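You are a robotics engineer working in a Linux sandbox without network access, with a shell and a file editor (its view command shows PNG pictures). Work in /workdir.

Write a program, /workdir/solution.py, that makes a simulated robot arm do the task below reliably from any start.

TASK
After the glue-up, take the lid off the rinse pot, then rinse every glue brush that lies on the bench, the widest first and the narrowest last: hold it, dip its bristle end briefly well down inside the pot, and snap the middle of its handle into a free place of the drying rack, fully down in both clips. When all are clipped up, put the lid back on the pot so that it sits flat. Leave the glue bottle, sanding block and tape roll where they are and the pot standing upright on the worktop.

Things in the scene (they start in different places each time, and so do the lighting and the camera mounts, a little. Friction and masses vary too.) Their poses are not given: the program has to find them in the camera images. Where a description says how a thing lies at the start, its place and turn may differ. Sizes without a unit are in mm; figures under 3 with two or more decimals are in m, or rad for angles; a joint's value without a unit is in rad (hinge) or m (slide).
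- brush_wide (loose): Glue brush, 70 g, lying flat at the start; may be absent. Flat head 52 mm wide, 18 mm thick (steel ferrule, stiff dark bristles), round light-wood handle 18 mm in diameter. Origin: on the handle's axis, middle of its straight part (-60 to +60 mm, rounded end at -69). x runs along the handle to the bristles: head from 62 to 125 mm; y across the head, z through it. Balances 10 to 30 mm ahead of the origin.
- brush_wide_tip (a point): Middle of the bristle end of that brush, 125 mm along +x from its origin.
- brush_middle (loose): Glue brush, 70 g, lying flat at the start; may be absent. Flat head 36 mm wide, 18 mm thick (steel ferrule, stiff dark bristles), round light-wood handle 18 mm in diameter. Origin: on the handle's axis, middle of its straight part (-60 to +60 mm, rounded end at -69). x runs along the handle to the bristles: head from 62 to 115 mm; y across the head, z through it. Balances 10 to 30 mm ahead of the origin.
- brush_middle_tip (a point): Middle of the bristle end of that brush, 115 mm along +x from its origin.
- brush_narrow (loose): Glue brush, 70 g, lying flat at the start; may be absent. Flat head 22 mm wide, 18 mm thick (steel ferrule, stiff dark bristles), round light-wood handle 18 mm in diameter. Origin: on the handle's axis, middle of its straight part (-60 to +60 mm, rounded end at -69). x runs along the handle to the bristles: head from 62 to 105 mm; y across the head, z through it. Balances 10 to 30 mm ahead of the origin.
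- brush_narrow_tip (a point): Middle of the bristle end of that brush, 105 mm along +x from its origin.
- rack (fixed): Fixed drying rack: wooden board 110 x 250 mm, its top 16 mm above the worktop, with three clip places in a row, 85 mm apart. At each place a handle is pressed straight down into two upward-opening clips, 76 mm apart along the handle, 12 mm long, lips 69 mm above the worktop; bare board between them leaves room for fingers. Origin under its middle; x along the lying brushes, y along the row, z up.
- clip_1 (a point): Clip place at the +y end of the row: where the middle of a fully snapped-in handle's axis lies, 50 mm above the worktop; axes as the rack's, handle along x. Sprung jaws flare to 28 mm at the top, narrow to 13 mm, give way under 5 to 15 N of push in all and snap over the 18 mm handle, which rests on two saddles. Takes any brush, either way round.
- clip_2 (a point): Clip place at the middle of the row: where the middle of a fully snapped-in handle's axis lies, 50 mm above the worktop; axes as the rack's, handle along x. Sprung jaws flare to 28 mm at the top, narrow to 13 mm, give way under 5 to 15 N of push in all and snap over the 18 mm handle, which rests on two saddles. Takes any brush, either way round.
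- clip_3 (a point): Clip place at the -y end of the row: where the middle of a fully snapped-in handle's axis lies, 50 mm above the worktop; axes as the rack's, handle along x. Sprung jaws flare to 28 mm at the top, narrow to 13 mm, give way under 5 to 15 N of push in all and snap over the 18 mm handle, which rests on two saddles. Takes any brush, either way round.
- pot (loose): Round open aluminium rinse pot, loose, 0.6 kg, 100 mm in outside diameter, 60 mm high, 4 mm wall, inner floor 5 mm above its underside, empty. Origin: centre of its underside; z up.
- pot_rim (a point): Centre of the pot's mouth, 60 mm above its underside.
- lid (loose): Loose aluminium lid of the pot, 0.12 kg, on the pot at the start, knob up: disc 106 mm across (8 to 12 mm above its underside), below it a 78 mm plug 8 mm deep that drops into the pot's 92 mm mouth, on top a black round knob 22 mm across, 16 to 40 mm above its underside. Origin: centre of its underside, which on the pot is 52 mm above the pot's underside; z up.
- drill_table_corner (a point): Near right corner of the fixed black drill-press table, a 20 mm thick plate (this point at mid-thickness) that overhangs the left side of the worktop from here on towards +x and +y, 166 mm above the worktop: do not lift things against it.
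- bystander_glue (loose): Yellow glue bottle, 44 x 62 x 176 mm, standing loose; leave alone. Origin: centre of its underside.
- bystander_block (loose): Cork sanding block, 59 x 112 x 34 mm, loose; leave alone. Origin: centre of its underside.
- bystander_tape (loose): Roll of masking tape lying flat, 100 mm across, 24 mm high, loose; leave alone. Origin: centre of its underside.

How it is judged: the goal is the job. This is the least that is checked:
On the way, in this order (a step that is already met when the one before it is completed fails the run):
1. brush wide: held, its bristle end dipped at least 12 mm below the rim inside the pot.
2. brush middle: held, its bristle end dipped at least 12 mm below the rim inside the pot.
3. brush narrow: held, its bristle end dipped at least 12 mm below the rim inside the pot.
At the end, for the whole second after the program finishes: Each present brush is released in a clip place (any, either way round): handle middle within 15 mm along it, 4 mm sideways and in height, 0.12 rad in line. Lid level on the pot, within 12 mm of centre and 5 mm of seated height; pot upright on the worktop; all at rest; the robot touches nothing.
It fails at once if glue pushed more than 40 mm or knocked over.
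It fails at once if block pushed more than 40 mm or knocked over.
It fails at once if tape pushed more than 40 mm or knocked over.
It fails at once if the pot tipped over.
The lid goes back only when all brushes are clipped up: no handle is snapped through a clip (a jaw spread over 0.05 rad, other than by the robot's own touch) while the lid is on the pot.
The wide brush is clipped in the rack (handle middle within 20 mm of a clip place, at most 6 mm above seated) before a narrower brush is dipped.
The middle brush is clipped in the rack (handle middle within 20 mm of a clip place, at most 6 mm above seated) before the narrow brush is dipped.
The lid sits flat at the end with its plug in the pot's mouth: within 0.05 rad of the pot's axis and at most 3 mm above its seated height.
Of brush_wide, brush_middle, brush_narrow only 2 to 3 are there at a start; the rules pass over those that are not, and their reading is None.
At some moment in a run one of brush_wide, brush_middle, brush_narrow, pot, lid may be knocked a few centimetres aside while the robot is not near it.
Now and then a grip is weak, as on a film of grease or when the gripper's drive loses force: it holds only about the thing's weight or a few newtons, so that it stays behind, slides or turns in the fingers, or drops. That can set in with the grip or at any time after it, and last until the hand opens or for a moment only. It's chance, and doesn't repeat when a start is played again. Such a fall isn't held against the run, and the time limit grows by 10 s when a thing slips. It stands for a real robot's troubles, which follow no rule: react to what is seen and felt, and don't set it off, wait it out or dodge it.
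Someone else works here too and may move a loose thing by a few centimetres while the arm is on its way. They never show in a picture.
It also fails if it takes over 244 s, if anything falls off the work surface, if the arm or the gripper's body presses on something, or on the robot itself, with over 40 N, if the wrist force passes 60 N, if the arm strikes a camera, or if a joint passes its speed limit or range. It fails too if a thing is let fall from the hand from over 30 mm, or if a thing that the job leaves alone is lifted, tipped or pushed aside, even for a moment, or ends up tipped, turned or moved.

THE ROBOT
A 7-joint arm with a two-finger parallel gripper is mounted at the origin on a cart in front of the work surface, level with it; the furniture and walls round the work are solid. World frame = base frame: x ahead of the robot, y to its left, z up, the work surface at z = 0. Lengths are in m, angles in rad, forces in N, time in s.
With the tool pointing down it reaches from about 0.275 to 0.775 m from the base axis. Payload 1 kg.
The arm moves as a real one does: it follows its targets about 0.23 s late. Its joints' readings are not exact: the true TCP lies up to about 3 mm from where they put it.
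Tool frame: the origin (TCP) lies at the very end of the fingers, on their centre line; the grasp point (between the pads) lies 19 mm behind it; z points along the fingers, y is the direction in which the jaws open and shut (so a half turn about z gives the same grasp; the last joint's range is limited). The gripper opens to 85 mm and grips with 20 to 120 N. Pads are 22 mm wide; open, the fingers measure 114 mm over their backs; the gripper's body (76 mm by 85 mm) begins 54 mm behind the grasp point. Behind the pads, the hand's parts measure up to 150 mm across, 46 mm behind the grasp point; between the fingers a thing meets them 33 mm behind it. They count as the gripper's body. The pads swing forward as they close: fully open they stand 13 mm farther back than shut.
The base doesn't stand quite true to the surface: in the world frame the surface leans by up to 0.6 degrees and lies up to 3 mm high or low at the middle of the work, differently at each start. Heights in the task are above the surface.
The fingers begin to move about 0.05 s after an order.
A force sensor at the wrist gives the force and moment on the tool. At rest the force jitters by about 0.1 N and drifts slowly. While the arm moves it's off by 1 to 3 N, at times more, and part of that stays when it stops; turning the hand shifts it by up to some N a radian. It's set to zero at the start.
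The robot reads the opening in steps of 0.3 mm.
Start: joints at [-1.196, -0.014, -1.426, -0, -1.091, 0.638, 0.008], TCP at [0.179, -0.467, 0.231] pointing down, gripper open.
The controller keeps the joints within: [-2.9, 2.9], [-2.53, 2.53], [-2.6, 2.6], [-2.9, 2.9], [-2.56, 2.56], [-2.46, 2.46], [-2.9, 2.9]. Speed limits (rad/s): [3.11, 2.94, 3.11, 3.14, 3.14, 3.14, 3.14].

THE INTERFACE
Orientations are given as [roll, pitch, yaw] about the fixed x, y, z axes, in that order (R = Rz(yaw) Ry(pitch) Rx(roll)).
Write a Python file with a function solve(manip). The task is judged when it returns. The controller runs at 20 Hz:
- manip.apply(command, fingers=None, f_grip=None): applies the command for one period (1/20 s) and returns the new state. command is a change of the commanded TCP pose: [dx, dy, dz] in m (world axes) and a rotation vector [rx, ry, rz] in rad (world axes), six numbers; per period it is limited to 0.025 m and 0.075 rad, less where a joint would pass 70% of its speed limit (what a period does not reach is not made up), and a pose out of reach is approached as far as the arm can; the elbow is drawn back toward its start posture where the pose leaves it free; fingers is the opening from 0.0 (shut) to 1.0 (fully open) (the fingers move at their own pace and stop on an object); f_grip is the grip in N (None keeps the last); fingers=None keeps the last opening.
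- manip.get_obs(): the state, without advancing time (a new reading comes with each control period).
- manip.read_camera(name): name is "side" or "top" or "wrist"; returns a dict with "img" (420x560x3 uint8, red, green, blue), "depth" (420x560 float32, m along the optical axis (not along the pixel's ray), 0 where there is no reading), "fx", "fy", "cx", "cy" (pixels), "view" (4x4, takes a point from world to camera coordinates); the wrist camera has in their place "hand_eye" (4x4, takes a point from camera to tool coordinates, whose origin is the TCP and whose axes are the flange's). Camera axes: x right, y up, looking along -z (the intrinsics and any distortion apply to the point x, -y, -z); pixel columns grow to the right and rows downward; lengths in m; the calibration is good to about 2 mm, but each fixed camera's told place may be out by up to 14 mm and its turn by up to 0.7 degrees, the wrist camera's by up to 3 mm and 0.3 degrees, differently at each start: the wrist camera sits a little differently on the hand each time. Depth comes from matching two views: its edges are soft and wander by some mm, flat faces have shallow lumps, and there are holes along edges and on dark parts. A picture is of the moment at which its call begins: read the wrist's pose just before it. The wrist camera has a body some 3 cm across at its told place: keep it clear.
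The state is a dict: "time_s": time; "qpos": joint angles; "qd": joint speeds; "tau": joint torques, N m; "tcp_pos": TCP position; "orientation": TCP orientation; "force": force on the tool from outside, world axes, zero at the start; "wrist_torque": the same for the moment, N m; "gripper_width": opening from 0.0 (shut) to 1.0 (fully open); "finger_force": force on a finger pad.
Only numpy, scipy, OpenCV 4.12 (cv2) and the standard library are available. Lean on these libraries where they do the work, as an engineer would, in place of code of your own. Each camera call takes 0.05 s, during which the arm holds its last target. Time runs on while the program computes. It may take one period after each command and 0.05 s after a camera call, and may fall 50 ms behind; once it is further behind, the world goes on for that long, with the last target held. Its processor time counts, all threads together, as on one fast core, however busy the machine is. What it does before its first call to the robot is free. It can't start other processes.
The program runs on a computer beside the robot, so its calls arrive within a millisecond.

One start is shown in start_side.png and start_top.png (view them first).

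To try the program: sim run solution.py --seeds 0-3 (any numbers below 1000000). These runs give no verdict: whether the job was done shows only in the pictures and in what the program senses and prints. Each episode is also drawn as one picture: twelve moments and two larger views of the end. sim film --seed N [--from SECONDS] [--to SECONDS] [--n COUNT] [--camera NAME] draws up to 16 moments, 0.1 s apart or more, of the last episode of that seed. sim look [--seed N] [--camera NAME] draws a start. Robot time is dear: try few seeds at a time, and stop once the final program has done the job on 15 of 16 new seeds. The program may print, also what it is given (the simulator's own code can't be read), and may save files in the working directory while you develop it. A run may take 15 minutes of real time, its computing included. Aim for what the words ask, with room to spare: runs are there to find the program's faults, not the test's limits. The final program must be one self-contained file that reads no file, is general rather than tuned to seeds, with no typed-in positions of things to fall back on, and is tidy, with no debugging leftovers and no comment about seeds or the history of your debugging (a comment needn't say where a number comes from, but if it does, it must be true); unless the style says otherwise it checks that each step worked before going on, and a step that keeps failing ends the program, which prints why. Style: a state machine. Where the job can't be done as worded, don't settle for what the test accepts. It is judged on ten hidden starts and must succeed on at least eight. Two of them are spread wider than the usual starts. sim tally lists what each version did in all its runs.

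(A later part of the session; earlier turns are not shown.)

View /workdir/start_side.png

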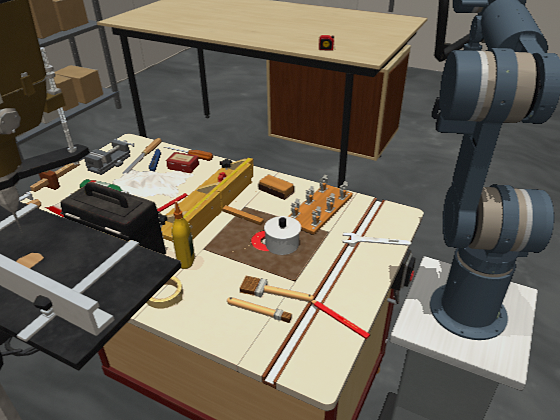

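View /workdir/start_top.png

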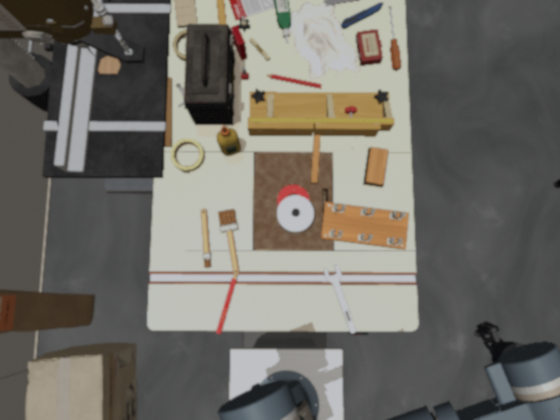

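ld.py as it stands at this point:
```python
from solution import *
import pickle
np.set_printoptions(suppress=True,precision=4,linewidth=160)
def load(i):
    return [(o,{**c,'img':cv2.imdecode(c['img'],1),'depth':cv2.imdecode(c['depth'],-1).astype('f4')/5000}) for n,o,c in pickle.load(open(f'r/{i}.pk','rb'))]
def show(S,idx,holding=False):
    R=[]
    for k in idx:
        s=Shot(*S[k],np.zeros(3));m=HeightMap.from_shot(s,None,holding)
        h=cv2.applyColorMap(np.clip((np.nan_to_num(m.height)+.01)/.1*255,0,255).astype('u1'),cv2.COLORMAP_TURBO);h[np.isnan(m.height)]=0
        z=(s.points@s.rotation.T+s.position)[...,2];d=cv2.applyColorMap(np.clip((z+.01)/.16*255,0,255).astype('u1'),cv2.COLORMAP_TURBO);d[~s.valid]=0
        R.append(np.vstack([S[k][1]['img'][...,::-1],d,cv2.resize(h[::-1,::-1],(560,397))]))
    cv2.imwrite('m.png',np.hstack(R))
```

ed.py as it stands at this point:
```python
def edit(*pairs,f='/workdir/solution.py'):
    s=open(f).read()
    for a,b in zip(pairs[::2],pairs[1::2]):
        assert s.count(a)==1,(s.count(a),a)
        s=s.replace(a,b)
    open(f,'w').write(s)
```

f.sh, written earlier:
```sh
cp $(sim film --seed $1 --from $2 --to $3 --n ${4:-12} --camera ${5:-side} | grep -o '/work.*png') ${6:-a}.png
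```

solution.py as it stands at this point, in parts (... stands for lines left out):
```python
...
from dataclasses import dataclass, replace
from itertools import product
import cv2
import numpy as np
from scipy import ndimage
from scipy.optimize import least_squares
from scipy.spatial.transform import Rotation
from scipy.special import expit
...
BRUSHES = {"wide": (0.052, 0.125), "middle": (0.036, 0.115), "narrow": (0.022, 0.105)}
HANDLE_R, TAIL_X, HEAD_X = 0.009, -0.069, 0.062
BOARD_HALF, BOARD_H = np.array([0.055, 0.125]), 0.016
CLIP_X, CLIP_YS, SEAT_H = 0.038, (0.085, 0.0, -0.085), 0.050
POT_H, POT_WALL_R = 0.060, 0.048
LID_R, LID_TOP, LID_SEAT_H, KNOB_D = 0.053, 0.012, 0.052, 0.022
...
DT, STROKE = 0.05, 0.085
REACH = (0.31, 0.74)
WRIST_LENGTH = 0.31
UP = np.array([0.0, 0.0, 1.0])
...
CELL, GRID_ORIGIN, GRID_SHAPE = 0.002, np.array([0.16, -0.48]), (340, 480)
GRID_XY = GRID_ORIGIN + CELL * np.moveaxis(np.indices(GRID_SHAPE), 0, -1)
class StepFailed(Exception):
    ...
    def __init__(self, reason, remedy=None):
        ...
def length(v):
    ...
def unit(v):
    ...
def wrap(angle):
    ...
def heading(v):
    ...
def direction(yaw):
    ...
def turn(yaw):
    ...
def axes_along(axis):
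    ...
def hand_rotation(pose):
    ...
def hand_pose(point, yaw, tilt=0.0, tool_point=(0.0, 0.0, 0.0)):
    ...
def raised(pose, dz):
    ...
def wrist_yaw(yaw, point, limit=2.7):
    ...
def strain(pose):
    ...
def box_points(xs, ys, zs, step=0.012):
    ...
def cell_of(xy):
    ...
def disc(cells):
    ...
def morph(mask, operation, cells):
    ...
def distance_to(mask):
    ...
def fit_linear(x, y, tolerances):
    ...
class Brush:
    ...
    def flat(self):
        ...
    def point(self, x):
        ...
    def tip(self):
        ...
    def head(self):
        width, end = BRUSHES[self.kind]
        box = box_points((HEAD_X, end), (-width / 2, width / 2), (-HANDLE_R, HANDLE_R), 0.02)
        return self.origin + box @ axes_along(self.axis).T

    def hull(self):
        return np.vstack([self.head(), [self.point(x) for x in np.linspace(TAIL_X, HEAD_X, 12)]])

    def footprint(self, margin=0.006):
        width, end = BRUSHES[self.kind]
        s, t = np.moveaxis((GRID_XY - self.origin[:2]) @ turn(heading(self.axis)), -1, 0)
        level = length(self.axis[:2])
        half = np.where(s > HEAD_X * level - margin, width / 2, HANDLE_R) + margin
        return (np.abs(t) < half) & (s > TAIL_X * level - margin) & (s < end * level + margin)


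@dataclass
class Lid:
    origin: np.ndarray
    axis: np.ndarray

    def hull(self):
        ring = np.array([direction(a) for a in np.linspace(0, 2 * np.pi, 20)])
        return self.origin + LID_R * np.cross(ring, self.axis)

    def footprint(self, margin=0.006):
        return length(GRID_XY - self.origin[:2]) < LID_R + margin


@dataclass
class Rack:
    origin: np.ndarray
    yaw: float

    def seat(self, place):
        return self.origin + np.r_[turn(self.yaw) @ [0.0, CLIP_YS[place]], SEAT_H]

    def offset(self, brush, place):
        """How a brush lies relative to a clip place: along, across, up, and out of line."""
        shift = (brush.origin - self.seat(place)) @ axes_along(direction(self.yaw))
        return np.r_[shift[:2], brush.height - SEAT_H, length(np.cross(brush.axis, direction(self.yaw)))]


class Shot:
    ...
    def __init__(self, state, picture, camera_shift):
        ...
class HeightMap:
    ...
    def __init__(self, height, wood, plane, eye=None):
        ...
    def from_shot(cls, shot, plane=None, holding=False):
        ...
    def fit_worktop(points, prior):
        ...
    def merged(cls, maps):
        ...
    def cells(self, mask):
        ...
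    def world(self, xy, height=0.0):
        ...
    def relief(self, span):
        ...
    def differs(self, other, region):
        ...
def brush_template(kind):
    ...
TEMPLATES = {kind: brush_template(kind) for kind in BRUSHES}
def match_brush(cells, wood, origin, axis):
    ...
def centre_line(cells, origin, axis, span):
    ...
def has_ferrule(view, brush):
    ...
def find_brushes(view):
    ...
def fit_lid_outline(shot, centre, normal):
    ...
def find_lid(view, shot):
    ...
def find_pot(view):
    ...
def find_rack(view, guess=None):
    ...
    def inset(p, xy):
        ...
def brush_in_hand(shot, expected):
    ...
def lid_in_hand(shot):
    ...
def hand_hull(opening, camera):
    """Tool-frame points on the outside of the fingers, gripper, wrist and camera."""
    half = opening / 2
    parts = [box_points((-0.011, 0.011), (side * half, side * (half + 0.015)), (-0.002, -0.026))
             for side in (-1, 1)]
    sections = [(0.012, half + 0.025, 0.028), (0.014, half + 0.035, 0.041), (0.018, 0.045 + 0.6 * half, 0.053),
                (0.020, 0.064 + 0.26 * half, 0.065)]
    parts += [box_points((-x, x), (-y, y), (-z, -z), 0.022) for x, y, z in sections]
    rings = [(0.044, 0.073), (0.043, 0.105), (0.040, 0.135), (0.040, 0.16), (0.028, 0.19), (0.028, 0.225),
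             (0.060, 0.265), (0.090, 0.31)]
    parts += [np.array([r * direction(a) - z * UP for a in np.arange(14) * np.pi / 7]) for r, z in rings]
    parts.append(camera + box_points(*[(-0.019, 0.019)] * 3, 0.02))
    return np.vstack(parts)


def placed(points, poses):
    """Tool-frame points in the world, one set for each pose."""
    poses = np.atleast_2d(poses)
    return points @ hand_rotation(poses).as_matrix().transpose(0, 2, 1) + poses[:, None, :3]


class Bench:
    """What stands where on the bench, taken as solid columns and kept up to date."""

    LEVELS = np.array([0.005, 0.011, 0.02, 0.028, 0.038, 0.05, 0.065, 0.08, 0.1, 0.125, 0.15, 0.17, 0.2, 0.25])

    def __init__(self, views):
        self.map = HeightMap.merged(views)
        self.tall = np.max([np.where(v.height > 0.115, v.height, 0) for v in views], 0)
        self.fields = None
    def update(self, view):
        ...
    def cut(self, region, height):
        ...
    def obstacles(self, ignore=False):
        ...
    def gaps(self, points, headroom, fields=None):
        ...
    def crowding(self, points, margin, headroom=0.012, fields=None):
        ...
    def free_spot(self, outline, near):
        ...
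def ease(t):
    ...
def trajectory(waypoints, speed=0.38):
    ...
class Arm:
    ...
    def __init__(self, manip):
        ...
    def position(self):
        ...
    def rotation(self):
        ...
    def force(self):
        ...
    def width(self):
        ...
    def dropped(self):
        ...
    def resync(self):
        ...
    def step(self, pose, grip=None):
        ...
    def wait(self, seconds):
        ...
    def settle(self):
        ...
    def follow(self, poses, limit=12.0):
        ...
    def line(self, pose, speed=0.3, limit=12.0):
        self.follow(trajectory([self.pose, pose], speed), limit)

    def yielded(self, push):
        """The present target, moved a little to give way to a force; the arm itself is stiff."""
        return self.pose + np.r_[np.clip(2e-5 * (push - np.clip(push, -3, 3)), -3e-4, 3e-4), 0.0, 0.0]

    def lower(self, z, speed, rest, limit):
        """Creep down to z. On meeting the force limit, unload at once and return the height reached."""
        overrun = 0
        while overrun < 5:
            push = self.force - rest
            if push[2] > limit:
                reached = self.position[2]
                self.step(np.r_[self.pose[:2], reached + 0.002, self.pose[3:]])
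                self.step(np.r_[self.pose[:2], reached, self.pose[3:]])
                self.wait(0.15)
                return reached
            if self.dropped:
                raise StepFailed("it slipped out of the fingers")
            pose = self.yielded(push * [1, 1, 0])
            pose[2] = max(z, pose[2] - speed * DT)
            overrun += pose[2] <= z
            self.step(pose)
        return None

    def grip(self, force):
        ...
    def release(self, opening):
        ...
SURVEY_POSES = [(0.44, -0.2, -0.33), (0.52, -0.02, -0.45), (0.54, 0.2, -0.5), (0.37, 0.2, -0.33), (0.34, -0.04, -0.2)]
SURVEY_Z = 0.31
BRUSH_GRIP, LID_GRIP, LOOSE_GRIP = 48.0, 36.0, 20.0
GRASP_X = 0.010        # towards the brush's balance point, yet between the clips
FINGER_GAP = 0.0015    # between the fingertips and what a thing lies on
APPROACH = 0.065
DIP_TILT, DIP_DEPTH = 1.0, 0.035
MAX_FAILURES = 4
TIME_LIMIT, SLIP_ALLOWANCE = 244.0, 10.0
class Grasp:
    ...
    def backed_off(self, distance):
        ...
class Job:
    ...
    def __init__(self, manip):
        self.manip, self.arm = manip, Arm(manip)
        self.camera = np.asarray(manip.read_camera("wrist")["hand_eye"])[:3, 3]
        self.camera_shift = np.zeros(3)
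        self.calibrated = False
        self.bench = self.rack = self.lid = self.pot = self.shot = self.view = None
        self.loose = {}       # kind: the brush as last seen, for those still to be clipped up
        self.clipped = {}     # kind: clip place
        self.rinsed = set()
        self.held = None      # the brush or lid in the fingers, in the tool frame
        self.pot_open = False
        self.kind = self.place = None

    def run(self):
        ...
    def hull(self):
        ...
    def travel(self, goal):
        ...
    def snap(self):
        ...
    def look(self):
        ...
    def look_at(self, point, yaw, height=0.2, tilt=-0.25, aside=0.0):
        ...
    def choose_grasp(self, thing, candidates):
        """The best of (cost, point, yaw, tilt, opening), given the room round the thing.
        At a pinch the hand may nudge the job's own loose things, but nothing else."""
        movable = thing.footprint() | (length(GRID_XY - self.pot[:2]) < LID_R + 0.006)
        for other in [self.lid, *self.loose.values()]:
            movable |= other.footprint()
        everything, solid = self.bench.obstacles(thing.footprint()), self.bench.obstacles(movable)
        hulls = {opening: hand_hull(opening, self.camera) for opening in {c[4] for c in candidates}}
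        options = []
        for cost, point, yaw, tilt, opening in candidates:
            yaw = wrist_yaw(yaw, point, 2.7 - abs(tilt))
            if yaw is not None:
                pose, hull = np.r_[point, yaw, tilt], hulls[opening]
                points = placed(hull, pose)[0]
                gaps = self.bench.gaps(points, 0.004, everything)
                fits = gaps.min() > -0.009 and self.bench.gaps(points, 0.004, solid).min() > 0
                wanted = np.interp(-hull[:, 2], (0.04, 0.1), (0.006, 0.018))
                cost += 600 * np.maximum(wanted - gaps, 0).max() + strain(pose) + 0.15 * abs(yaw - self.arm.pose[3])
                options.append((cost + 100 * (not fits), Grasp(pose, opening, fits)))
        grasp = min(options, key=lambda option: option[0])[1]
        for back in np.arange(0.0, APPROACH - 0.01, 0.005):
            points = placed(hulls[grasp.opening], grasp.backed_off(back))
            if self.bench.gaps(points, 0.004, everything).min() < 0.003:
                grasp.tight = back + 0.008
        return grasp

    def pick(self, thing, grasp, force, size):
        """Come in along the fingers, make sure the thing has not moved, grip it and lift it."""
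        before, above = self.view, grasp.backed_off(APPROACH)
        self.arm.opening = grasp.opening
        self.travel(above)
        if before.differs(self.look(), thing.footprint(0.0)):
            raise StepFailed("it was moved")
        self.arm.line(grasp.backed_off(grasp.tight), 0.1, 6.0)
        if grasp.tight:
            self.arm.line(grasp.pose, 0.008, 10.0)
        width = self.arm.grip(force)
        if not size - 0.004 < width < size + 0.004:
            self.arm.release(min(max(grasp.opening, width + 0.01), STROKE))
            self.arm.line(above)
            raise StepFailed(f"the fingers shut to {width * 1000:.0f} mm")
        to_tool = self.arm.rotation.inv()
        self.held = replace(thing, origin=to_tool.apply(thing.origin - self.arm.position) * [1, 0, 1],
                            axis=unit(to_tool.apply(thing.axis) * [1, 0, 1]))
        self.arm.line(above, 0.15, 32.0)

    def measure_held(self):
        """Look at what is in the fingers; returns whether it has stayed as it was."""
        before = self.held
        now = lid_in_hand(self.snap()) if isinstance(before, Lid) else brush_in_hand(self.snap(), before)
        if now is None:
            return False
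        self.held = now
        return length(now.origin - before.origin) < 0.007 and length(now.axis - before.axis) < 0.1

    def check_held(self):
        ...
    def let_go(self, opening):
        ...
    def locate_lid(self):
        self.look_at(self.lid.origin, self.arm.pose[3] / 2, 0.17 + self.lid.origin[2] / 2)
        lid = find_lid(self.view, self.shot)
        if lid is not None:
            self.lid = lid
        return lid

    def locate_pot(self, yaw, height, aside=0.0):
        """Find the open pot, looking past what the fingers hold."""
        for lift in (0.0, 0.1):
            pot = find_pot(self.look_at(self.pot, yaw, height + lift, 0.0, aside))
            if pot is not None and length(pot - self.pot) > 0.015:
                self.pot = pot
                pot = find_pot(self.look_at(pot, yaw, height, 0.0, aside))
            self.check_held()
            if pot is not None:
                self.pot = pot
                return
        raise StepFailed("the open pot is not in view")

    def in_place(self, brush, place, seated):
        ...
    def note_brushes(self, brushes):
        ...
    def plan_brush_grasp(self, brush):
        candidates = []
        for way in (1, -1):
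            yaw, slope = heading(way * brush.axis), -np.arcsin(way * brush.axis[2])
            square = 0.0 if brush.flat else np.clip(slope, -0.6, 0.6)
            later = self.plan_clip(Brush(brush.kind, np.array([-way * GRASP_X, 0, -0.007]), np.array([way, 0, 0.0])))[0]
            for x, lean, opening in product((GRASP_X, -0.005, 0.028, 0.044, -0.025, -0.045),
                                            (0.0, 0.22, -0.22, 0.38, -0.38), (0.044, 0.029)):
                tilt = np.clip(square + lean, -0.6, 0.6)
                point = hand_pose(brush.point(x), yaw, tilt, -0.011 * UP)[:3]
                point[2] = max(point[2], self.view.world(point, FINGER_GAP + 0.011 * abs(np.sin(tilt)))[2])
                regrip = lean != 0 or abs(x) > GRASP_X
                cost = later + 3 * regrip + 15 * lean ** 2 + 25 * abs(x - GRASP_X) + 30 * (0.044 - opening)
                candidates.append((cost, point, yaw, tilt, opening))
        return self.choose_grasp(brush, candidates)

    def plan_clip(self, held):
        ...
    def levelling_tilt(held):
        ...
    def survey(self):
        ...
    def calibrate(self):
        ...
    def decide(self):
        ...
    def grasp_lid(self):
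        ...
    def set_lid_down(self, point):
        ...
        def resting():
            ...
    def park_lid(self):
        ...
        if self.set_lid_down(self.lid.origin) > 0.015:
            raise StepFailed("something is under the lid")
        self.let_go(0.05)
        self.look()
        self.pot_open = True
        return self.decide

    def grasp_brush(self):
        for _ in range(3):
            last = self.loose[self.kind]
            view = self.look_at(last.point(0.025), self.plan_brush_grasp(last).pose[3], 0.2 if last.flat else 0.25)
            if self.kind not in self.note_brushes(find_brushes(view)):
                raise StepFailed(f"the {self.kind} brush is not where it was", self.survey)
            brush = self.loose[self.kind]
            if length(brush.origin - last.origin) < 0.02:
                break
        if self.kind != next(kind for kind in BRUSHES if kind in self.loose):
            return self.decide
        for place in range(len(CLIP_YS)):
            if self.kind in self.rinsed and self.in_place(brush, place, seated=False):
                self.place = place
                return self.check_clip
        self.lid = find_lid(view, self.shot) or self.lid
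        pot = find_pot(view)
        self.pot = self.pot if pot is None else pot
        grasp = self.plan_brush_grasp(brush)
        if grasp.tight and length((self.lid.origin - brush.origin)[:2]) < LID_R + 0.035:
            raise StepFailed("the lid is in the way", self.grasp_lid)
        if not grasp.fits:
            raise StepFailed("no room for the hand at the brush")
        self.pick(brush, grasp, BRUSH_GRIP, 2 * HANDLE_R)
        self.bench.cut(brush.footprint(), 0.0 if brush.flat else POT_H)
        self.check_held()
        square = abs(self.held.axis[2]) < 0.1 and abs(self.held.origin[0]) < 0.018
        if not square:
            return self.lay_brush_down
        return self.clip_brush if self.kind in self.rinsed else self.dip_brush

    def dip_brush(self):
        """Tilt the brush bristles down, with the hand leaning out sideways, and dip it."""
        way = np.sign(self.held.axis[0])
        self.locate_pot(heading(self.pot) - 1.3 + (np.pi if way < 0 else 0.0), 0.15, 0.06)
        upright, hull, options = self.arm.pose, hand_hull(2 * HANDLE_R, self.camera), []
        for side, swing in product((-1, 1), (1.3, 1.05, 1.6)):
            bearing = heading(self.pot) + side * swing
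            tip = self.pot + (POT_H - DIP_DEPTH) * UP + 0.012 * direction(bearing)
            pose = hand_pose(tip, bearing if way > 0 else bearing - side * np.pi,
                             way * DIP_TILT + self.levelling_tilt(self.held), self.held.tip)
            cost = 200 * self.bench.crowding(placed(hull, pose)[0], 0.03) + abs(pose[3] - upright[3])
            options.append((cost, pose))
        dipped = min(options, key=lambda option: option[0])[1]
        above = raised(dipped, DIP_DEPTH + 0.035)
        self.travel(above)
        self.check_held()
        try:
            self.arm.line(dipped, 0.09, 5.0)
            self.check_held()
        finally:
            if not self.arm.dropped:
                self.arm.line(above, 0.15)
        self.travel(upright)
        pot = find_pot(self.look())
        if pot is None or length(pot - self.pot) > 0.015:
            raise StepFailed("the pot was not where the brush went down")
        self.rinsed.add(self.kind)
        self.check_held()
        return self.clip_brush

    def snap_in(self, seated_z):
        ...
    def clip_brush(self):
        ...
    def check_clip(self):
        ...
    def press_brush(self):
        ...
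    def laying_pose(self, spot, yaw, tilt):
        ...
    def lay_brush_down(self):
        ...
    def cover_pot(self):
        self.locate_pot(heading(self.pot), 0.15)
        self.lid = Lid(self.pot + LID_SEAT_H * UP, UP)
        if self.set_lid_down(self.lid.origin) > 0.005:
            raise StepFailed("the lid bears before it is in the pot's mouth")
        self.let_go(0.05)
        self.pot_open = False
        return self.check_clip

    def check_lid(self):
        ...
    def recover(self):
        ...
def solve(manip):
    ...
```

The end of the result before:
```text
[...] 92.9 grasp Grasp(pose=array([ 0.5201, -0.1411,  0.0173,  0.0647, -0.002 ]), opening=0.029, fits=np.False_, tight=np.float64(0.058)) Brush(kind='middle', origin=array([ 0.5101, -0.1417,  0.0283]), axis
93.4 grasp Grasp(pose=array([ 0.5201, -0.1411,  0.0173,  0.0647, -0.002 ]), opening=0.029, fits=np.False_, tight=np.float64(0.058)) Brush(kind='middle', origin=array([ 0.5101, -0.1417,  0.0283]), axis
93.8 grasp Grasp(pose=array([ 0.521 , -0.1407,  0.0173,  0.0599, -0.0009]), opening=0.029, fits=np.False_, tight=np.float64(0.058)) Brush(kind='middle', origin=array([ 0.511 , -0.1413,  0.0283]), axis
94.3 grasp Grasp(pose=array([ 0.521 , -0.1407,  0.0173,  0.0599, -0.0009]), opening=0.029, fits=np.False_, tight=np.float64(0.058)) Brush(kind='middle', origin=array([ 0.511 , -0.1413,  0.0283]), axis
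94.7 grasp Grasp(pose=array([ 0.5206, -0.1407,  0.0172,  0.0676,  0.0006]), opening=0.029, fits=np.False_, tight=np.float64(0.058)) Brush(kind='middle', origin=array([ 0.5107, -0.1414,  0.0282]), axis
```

```bash
cd /workdir; python3 - <<'E'
from ld import *
A=load(90877);B=load(62765);C=load(56554)
show([A[-1],B[-1],C[-2]],[0,1,2])
E
sh f.sh 6 38 45 8 wrist
```

View /workdir/m.png

View /workdir/a.png

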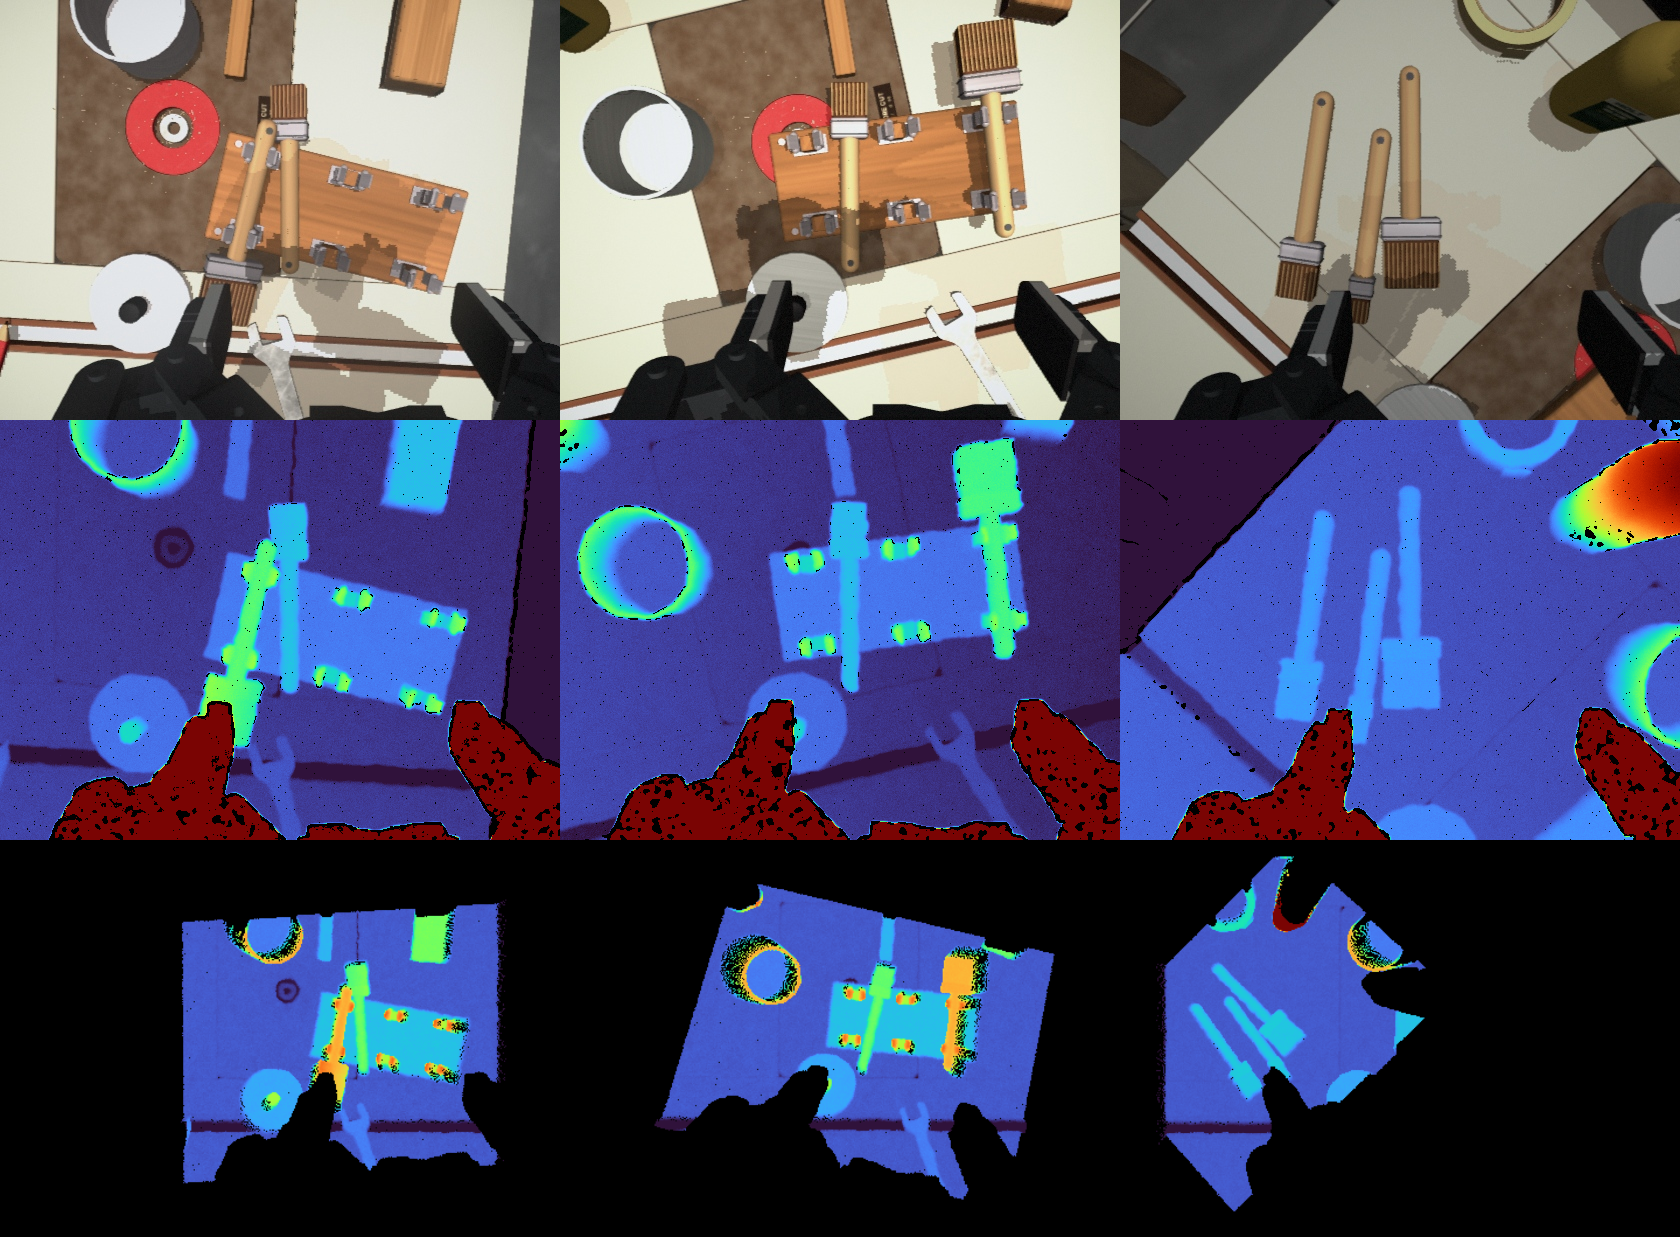

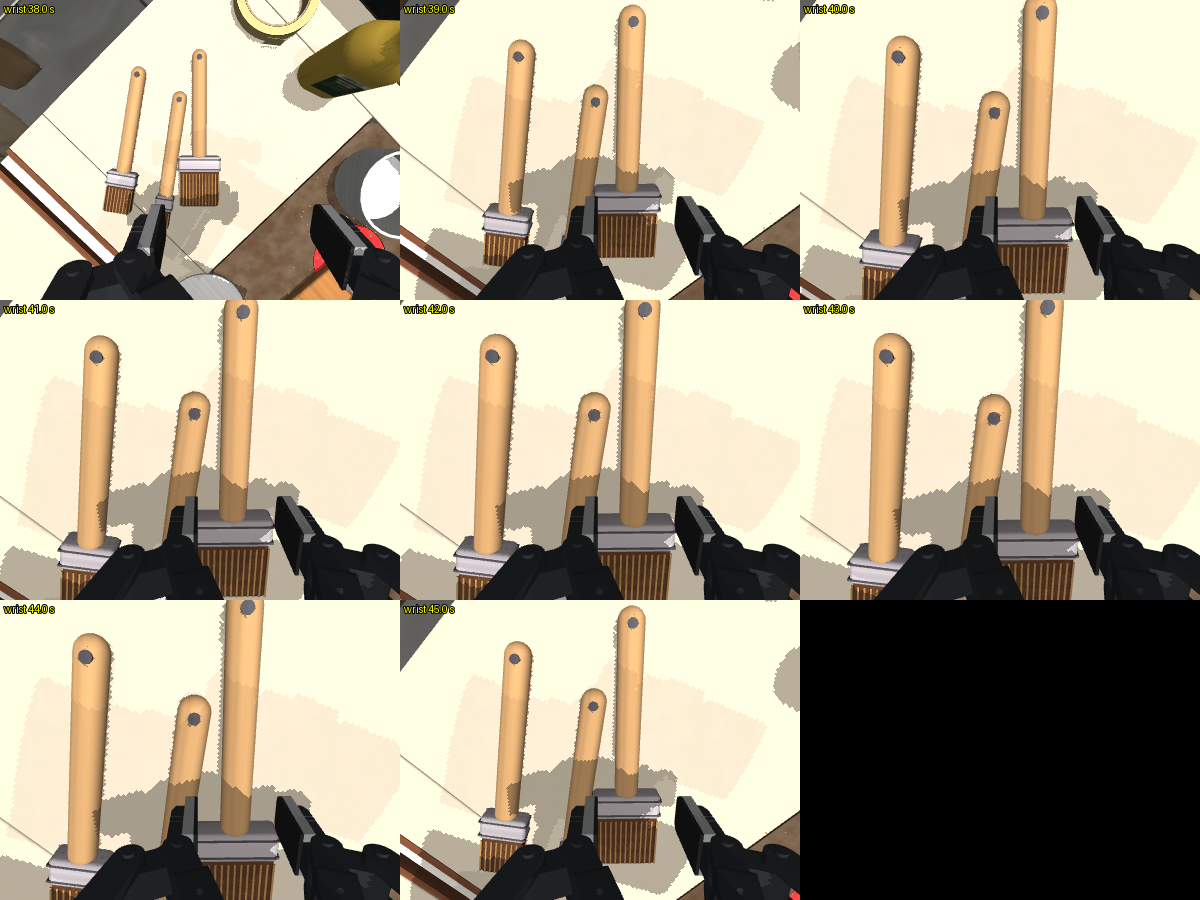

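```bash
cd /workdir; python3 - <<'E'
from ed import edit
s=open('solution.py').read()
cut=lambda a,b:s[s.index(a):s.index(b)]
edit('''side * (half + 0.015)), (-0.002, -0.026))
             for side in (-1, 1)]''','''side * (half + 0.013)), (-z, -z), 0.0075)
             for side, z in product((-1, 1), (0.002, 0.018))]''',
"np.array([0.005, 0.011, 0.02, 0.028, 0.038, 0.05, 0.065, 0.08, 0.1, 0.125, 0.15, 0.17, 0.2, 0.25])",
"np.array([5, 9, 14, 19, 24, 30, 37, 45, 54, 63, 72, 85, 100, 125, 150, 170, 200, 250]) / 1000",
'''    def lower(self, z, speed, rest, limit):
        """Creep down to z. On meeting the force limit, unload at once and return the height reached."""
''','''    def lower(self, z, speed, rest, limit, way=-UP):
        """Creep down to z. On meeting the force limit, unload at once and return the height reached."""
''','''            pose[2] = max(z, pose[2] - speed * DT)
            overrun += pose[2] <= z
''','''            drop = min(pose[2] - z, speed * DT)
            pose[:3] -= drop * way / way[2]
            overrun += drop < speed * DT
''',
cut('''        At a pinch the hand''',"        grasp = min(options"),'''        At a pinch the hand may brush against the job's own things, but against nothing else."""
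        own = thing.footprint() | (length(GRID_XY - self.pot[:2]) < LID_R + 0.006)
        for other in [self.rack, self.lid, *self.loose.values()]:
            own |= other.footprint()
        everything, foreign = self.bench.obstacles(thing.footprint(0.004)), self.bench.obstacles(own)
        hulls = {opening: hand_hull(opening, self.camera) for opening in {c[4] for c in candidates}}

        def gaps(pose, opening, fields):
            """The fingertips are meant to come down close to what the thing lies on."""
            hull = hulls[opening]
            return self.bench.gaps(placed(hull, pose)[0], np.where(hull[:, 2] > -0.005, -0.003, 0.003), fields)

        options = []
        for cost, point, yaw, tilt, opening in candidates:
            yaw = wrist_yaw(yaw, point, 2.7 - abs(tilt))
            if yaw is not None:
                pose = np.r_[point, yaw, tilt]
                room, foreign_room = gaps(pose, opening, everything), gaps(pose, opening, foreign)
                fits = (room.min() > -0.0065 and foreign_room.min() > 0.002
                        and all(length(point - tried) > 0.008 for tried in self.blocked))
                wanted = np.interp(-hulls[opening][:, 2], (0.04, 0.1), (0.006, 0.018))
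                cost += 600 * max((wanted - room).max(), 0) + 300 * max(0.012 - foreign_room.min(), 0)
                cost += strain(pose) + 0.15 * abs(yaw - self.arm.pose[3]) + 100 * (not fits)
                options.append((cost, Grasp(pose, opening, fits)))
''',
'''            points = placed(hulls[grasp.opening], grasp.backed_off(back))
            if self.bench.gaps(points, 0.004, everything).min() < 0.003:''','''            if gaps(grasp.backed_off(back), grasp.opening, everything).min() < 0.003:''',
"grasp.tight = back + 0.008","grasp.tight = back + 0.012","np.arange(0.0, APPROACH - 0.01, 0.005)","np.arange(-0.004, APPROACH - 0.012, 0.004)",
'''            self.arm.line(grasp.pose, 0.008, 10.0)
''','''            stopped = self.arm.lower(grasp.pose[2], 0.008, self.arm.wait(0.1), 10.0, (grasp.pose - above)[:3])
            if stopped is not None and stopped > grasp.pose[2] + 0.003:
                self.blocked.append(grasp.pose[:3])
                self.arm.line(above, limit=30.0)
                raise StepFailed("the fingers do not get down beside it")
''',
'''        to_tool = self.arm''','''        self.blocked.clear()
        to_tool = self.arm''',
'''        self.pot_open = False
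        self.kind = self.place = None''','''        self.blocked = []     # grasp points that the fingers did not get down to
        self.pot_open = False
        self.kind = self.place = None''',
'''    def offset(self, brush, place):''','''    def footprint(self, margin=0.006):
        return np.all(np.abs((GRID_XY - self.origin[:2]) @ turn(self.yaw)) < BOARD_HALF + margin, -1)

    def offset(self, brush, place):''',
"0.044, -0.025, -0.045),","0.045, -0.025, -0.048),","(0.044, 0.029))","(0.044, 0.031, 0.024))","yaw, tilt, -0.011 * UP)","yaw, tilt, (FINGER_GAP - HANDLE_R) * UP)",
cut("    def grasp_brush(","        self.pick(brush, grasp"),'''    def grasp_brush(self):
        brush = self.locate_brush()
        if self.kind != next(kind for kind in BRUSHES if kind in self.loose):
            return self.decide
        for place in range(len(CLIP_YS)):
            if self.kind in self.rinsed and self.in_place(brush, place, seated=False):
                self.place = place
                return self.check_clip
        grasp = self.plan_brush_grasp(brush)
        if not grasp.fits:
            if length((self.lid.origin - brush.origin)[:2]) < LID_R + 0.05:
                raise StepFailed("the lid is in the way", self.grasp_lid)
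            raise StepFailed("no room for the hand at the brush", self.clear_neighbour)
''',
cut("        self.pick(brush, grasp","        square = abs"),'''        self.pick_brush(brush, grasp)
''',
'''    def dip_brush(self):''','''    def clear_neighbour(self):
        """Move away a brush that lies against the one whose turn it is."""
        wanted = self.loose[self.kind]
        near = [(length(other.hull() - wanted.origin).min(), kind)
                for kind, other in self.loose.items() if kind != self.kind]
        if not near or min(near)[0] > 0.06:
            return self.decide
        self.kind = min(near)[1]
        brush = self.locate_brush()
        grasp = self.plan_brush_grasp(brush)
        if not grasp.fits:
            raise StepFailed("no room for the hand at the brush beside it either")
        self.pick_brush(brush, grasp)
        return self.lay_brush_down

    def dip_brush(self):''',
'''    def measure_held(self):''','''    def pick_brush(self, brush, grasp):
        self.pick(brush, grasp, BRUSH_GRIP, 2 * HANDLE_R)
        self.bench.cut(brush.footprint(), 0.0 if brush.flat else POT_H)
        self.check_held()

    def measure_held(self):''',
'''    def locate_pot(''','''    def locate_brush(self):
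        """Look closely at the brush being worked on, and at what is round it."""
        for _ in range(3):
            last = self.loose[self.kind]
            view = self.look_at(last.point(0.025), self.plan_brush_grasp(last).pose[3], 0.2 if last.flat else 0.25)
            if self.kind not in self.note_brushes(find_brushes(view)):
                raise StepFailed(f"the {self.kind} brush is not where it was", self.survey)
            if length(self.loose[self.kind].origin - last.origin) < 0.02:
                break
        self.lid = find_lid(view, self.shot) or self.lid
        pot = find_pot(view)
        self.pot = self.pot if pot is None else pot
        return self.loose[self.kind]

    def locate_pot(''')
E
cat > t3.py <<'E'
from ld import *
import types,time
for i,kind in((90877,'middle'),(62765,'middle'),(56554,'wide')):
    S=load(i);j=Job.__new__(Job);sh=[Shot(*s,np.zeros(3)) for s in S]
    j.bench=Bench([HeightMap.from_shot(s) for s in sh[1:6]]);j.rack=find_rack(j.bench.map);j.pot=find_pot(j.bench.map)
    s=sh[-2];j.view=HeightMap.from_shot(s);j.bench.update(j.view);j.lid=Lid(j.pot,UP);j.camera=S[0][1]['hand_eye'][:3,3];j.blocked=[];j.clipped={}
    j.loose={b.kind:b for b in find_brushes(j.view) if b.height<.04};j.arm=types.SimpleNamespace(pose=np.zeros(5))
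    t=time.time();g=j.plan_brush_grasp(j.loose[kind]);b=j.loose[kind];print(g,(g.pose[:3]-b.origin)@b.axis,time.time()-t)
E
python3 t3.py
```

```text
Grasp(pose=array([ 0.5209, -0.1391,  0.0156,  0.0624, -0.0008]), opening=0.031, fits=np.False_, tight=np.float64(0.05199999999999999)) 0.009999999999999998 0.1493067741394043
Grasp(pose=array([ 0.5212, -0.0563,  0.0148, -0.2365,  0.0004]), opening=0.031, fits=True, tight=np.float64(0.028)) 0.010000000000000023 0.12409043312072754
Grasp(pose=array([0.5418, 0.2351, 0.0059, 0.7861, 0.    ]), opening=0.024, fits=True, tight=np.float64(0.024)) 0.044995825722231014 0.11847639083862305
```

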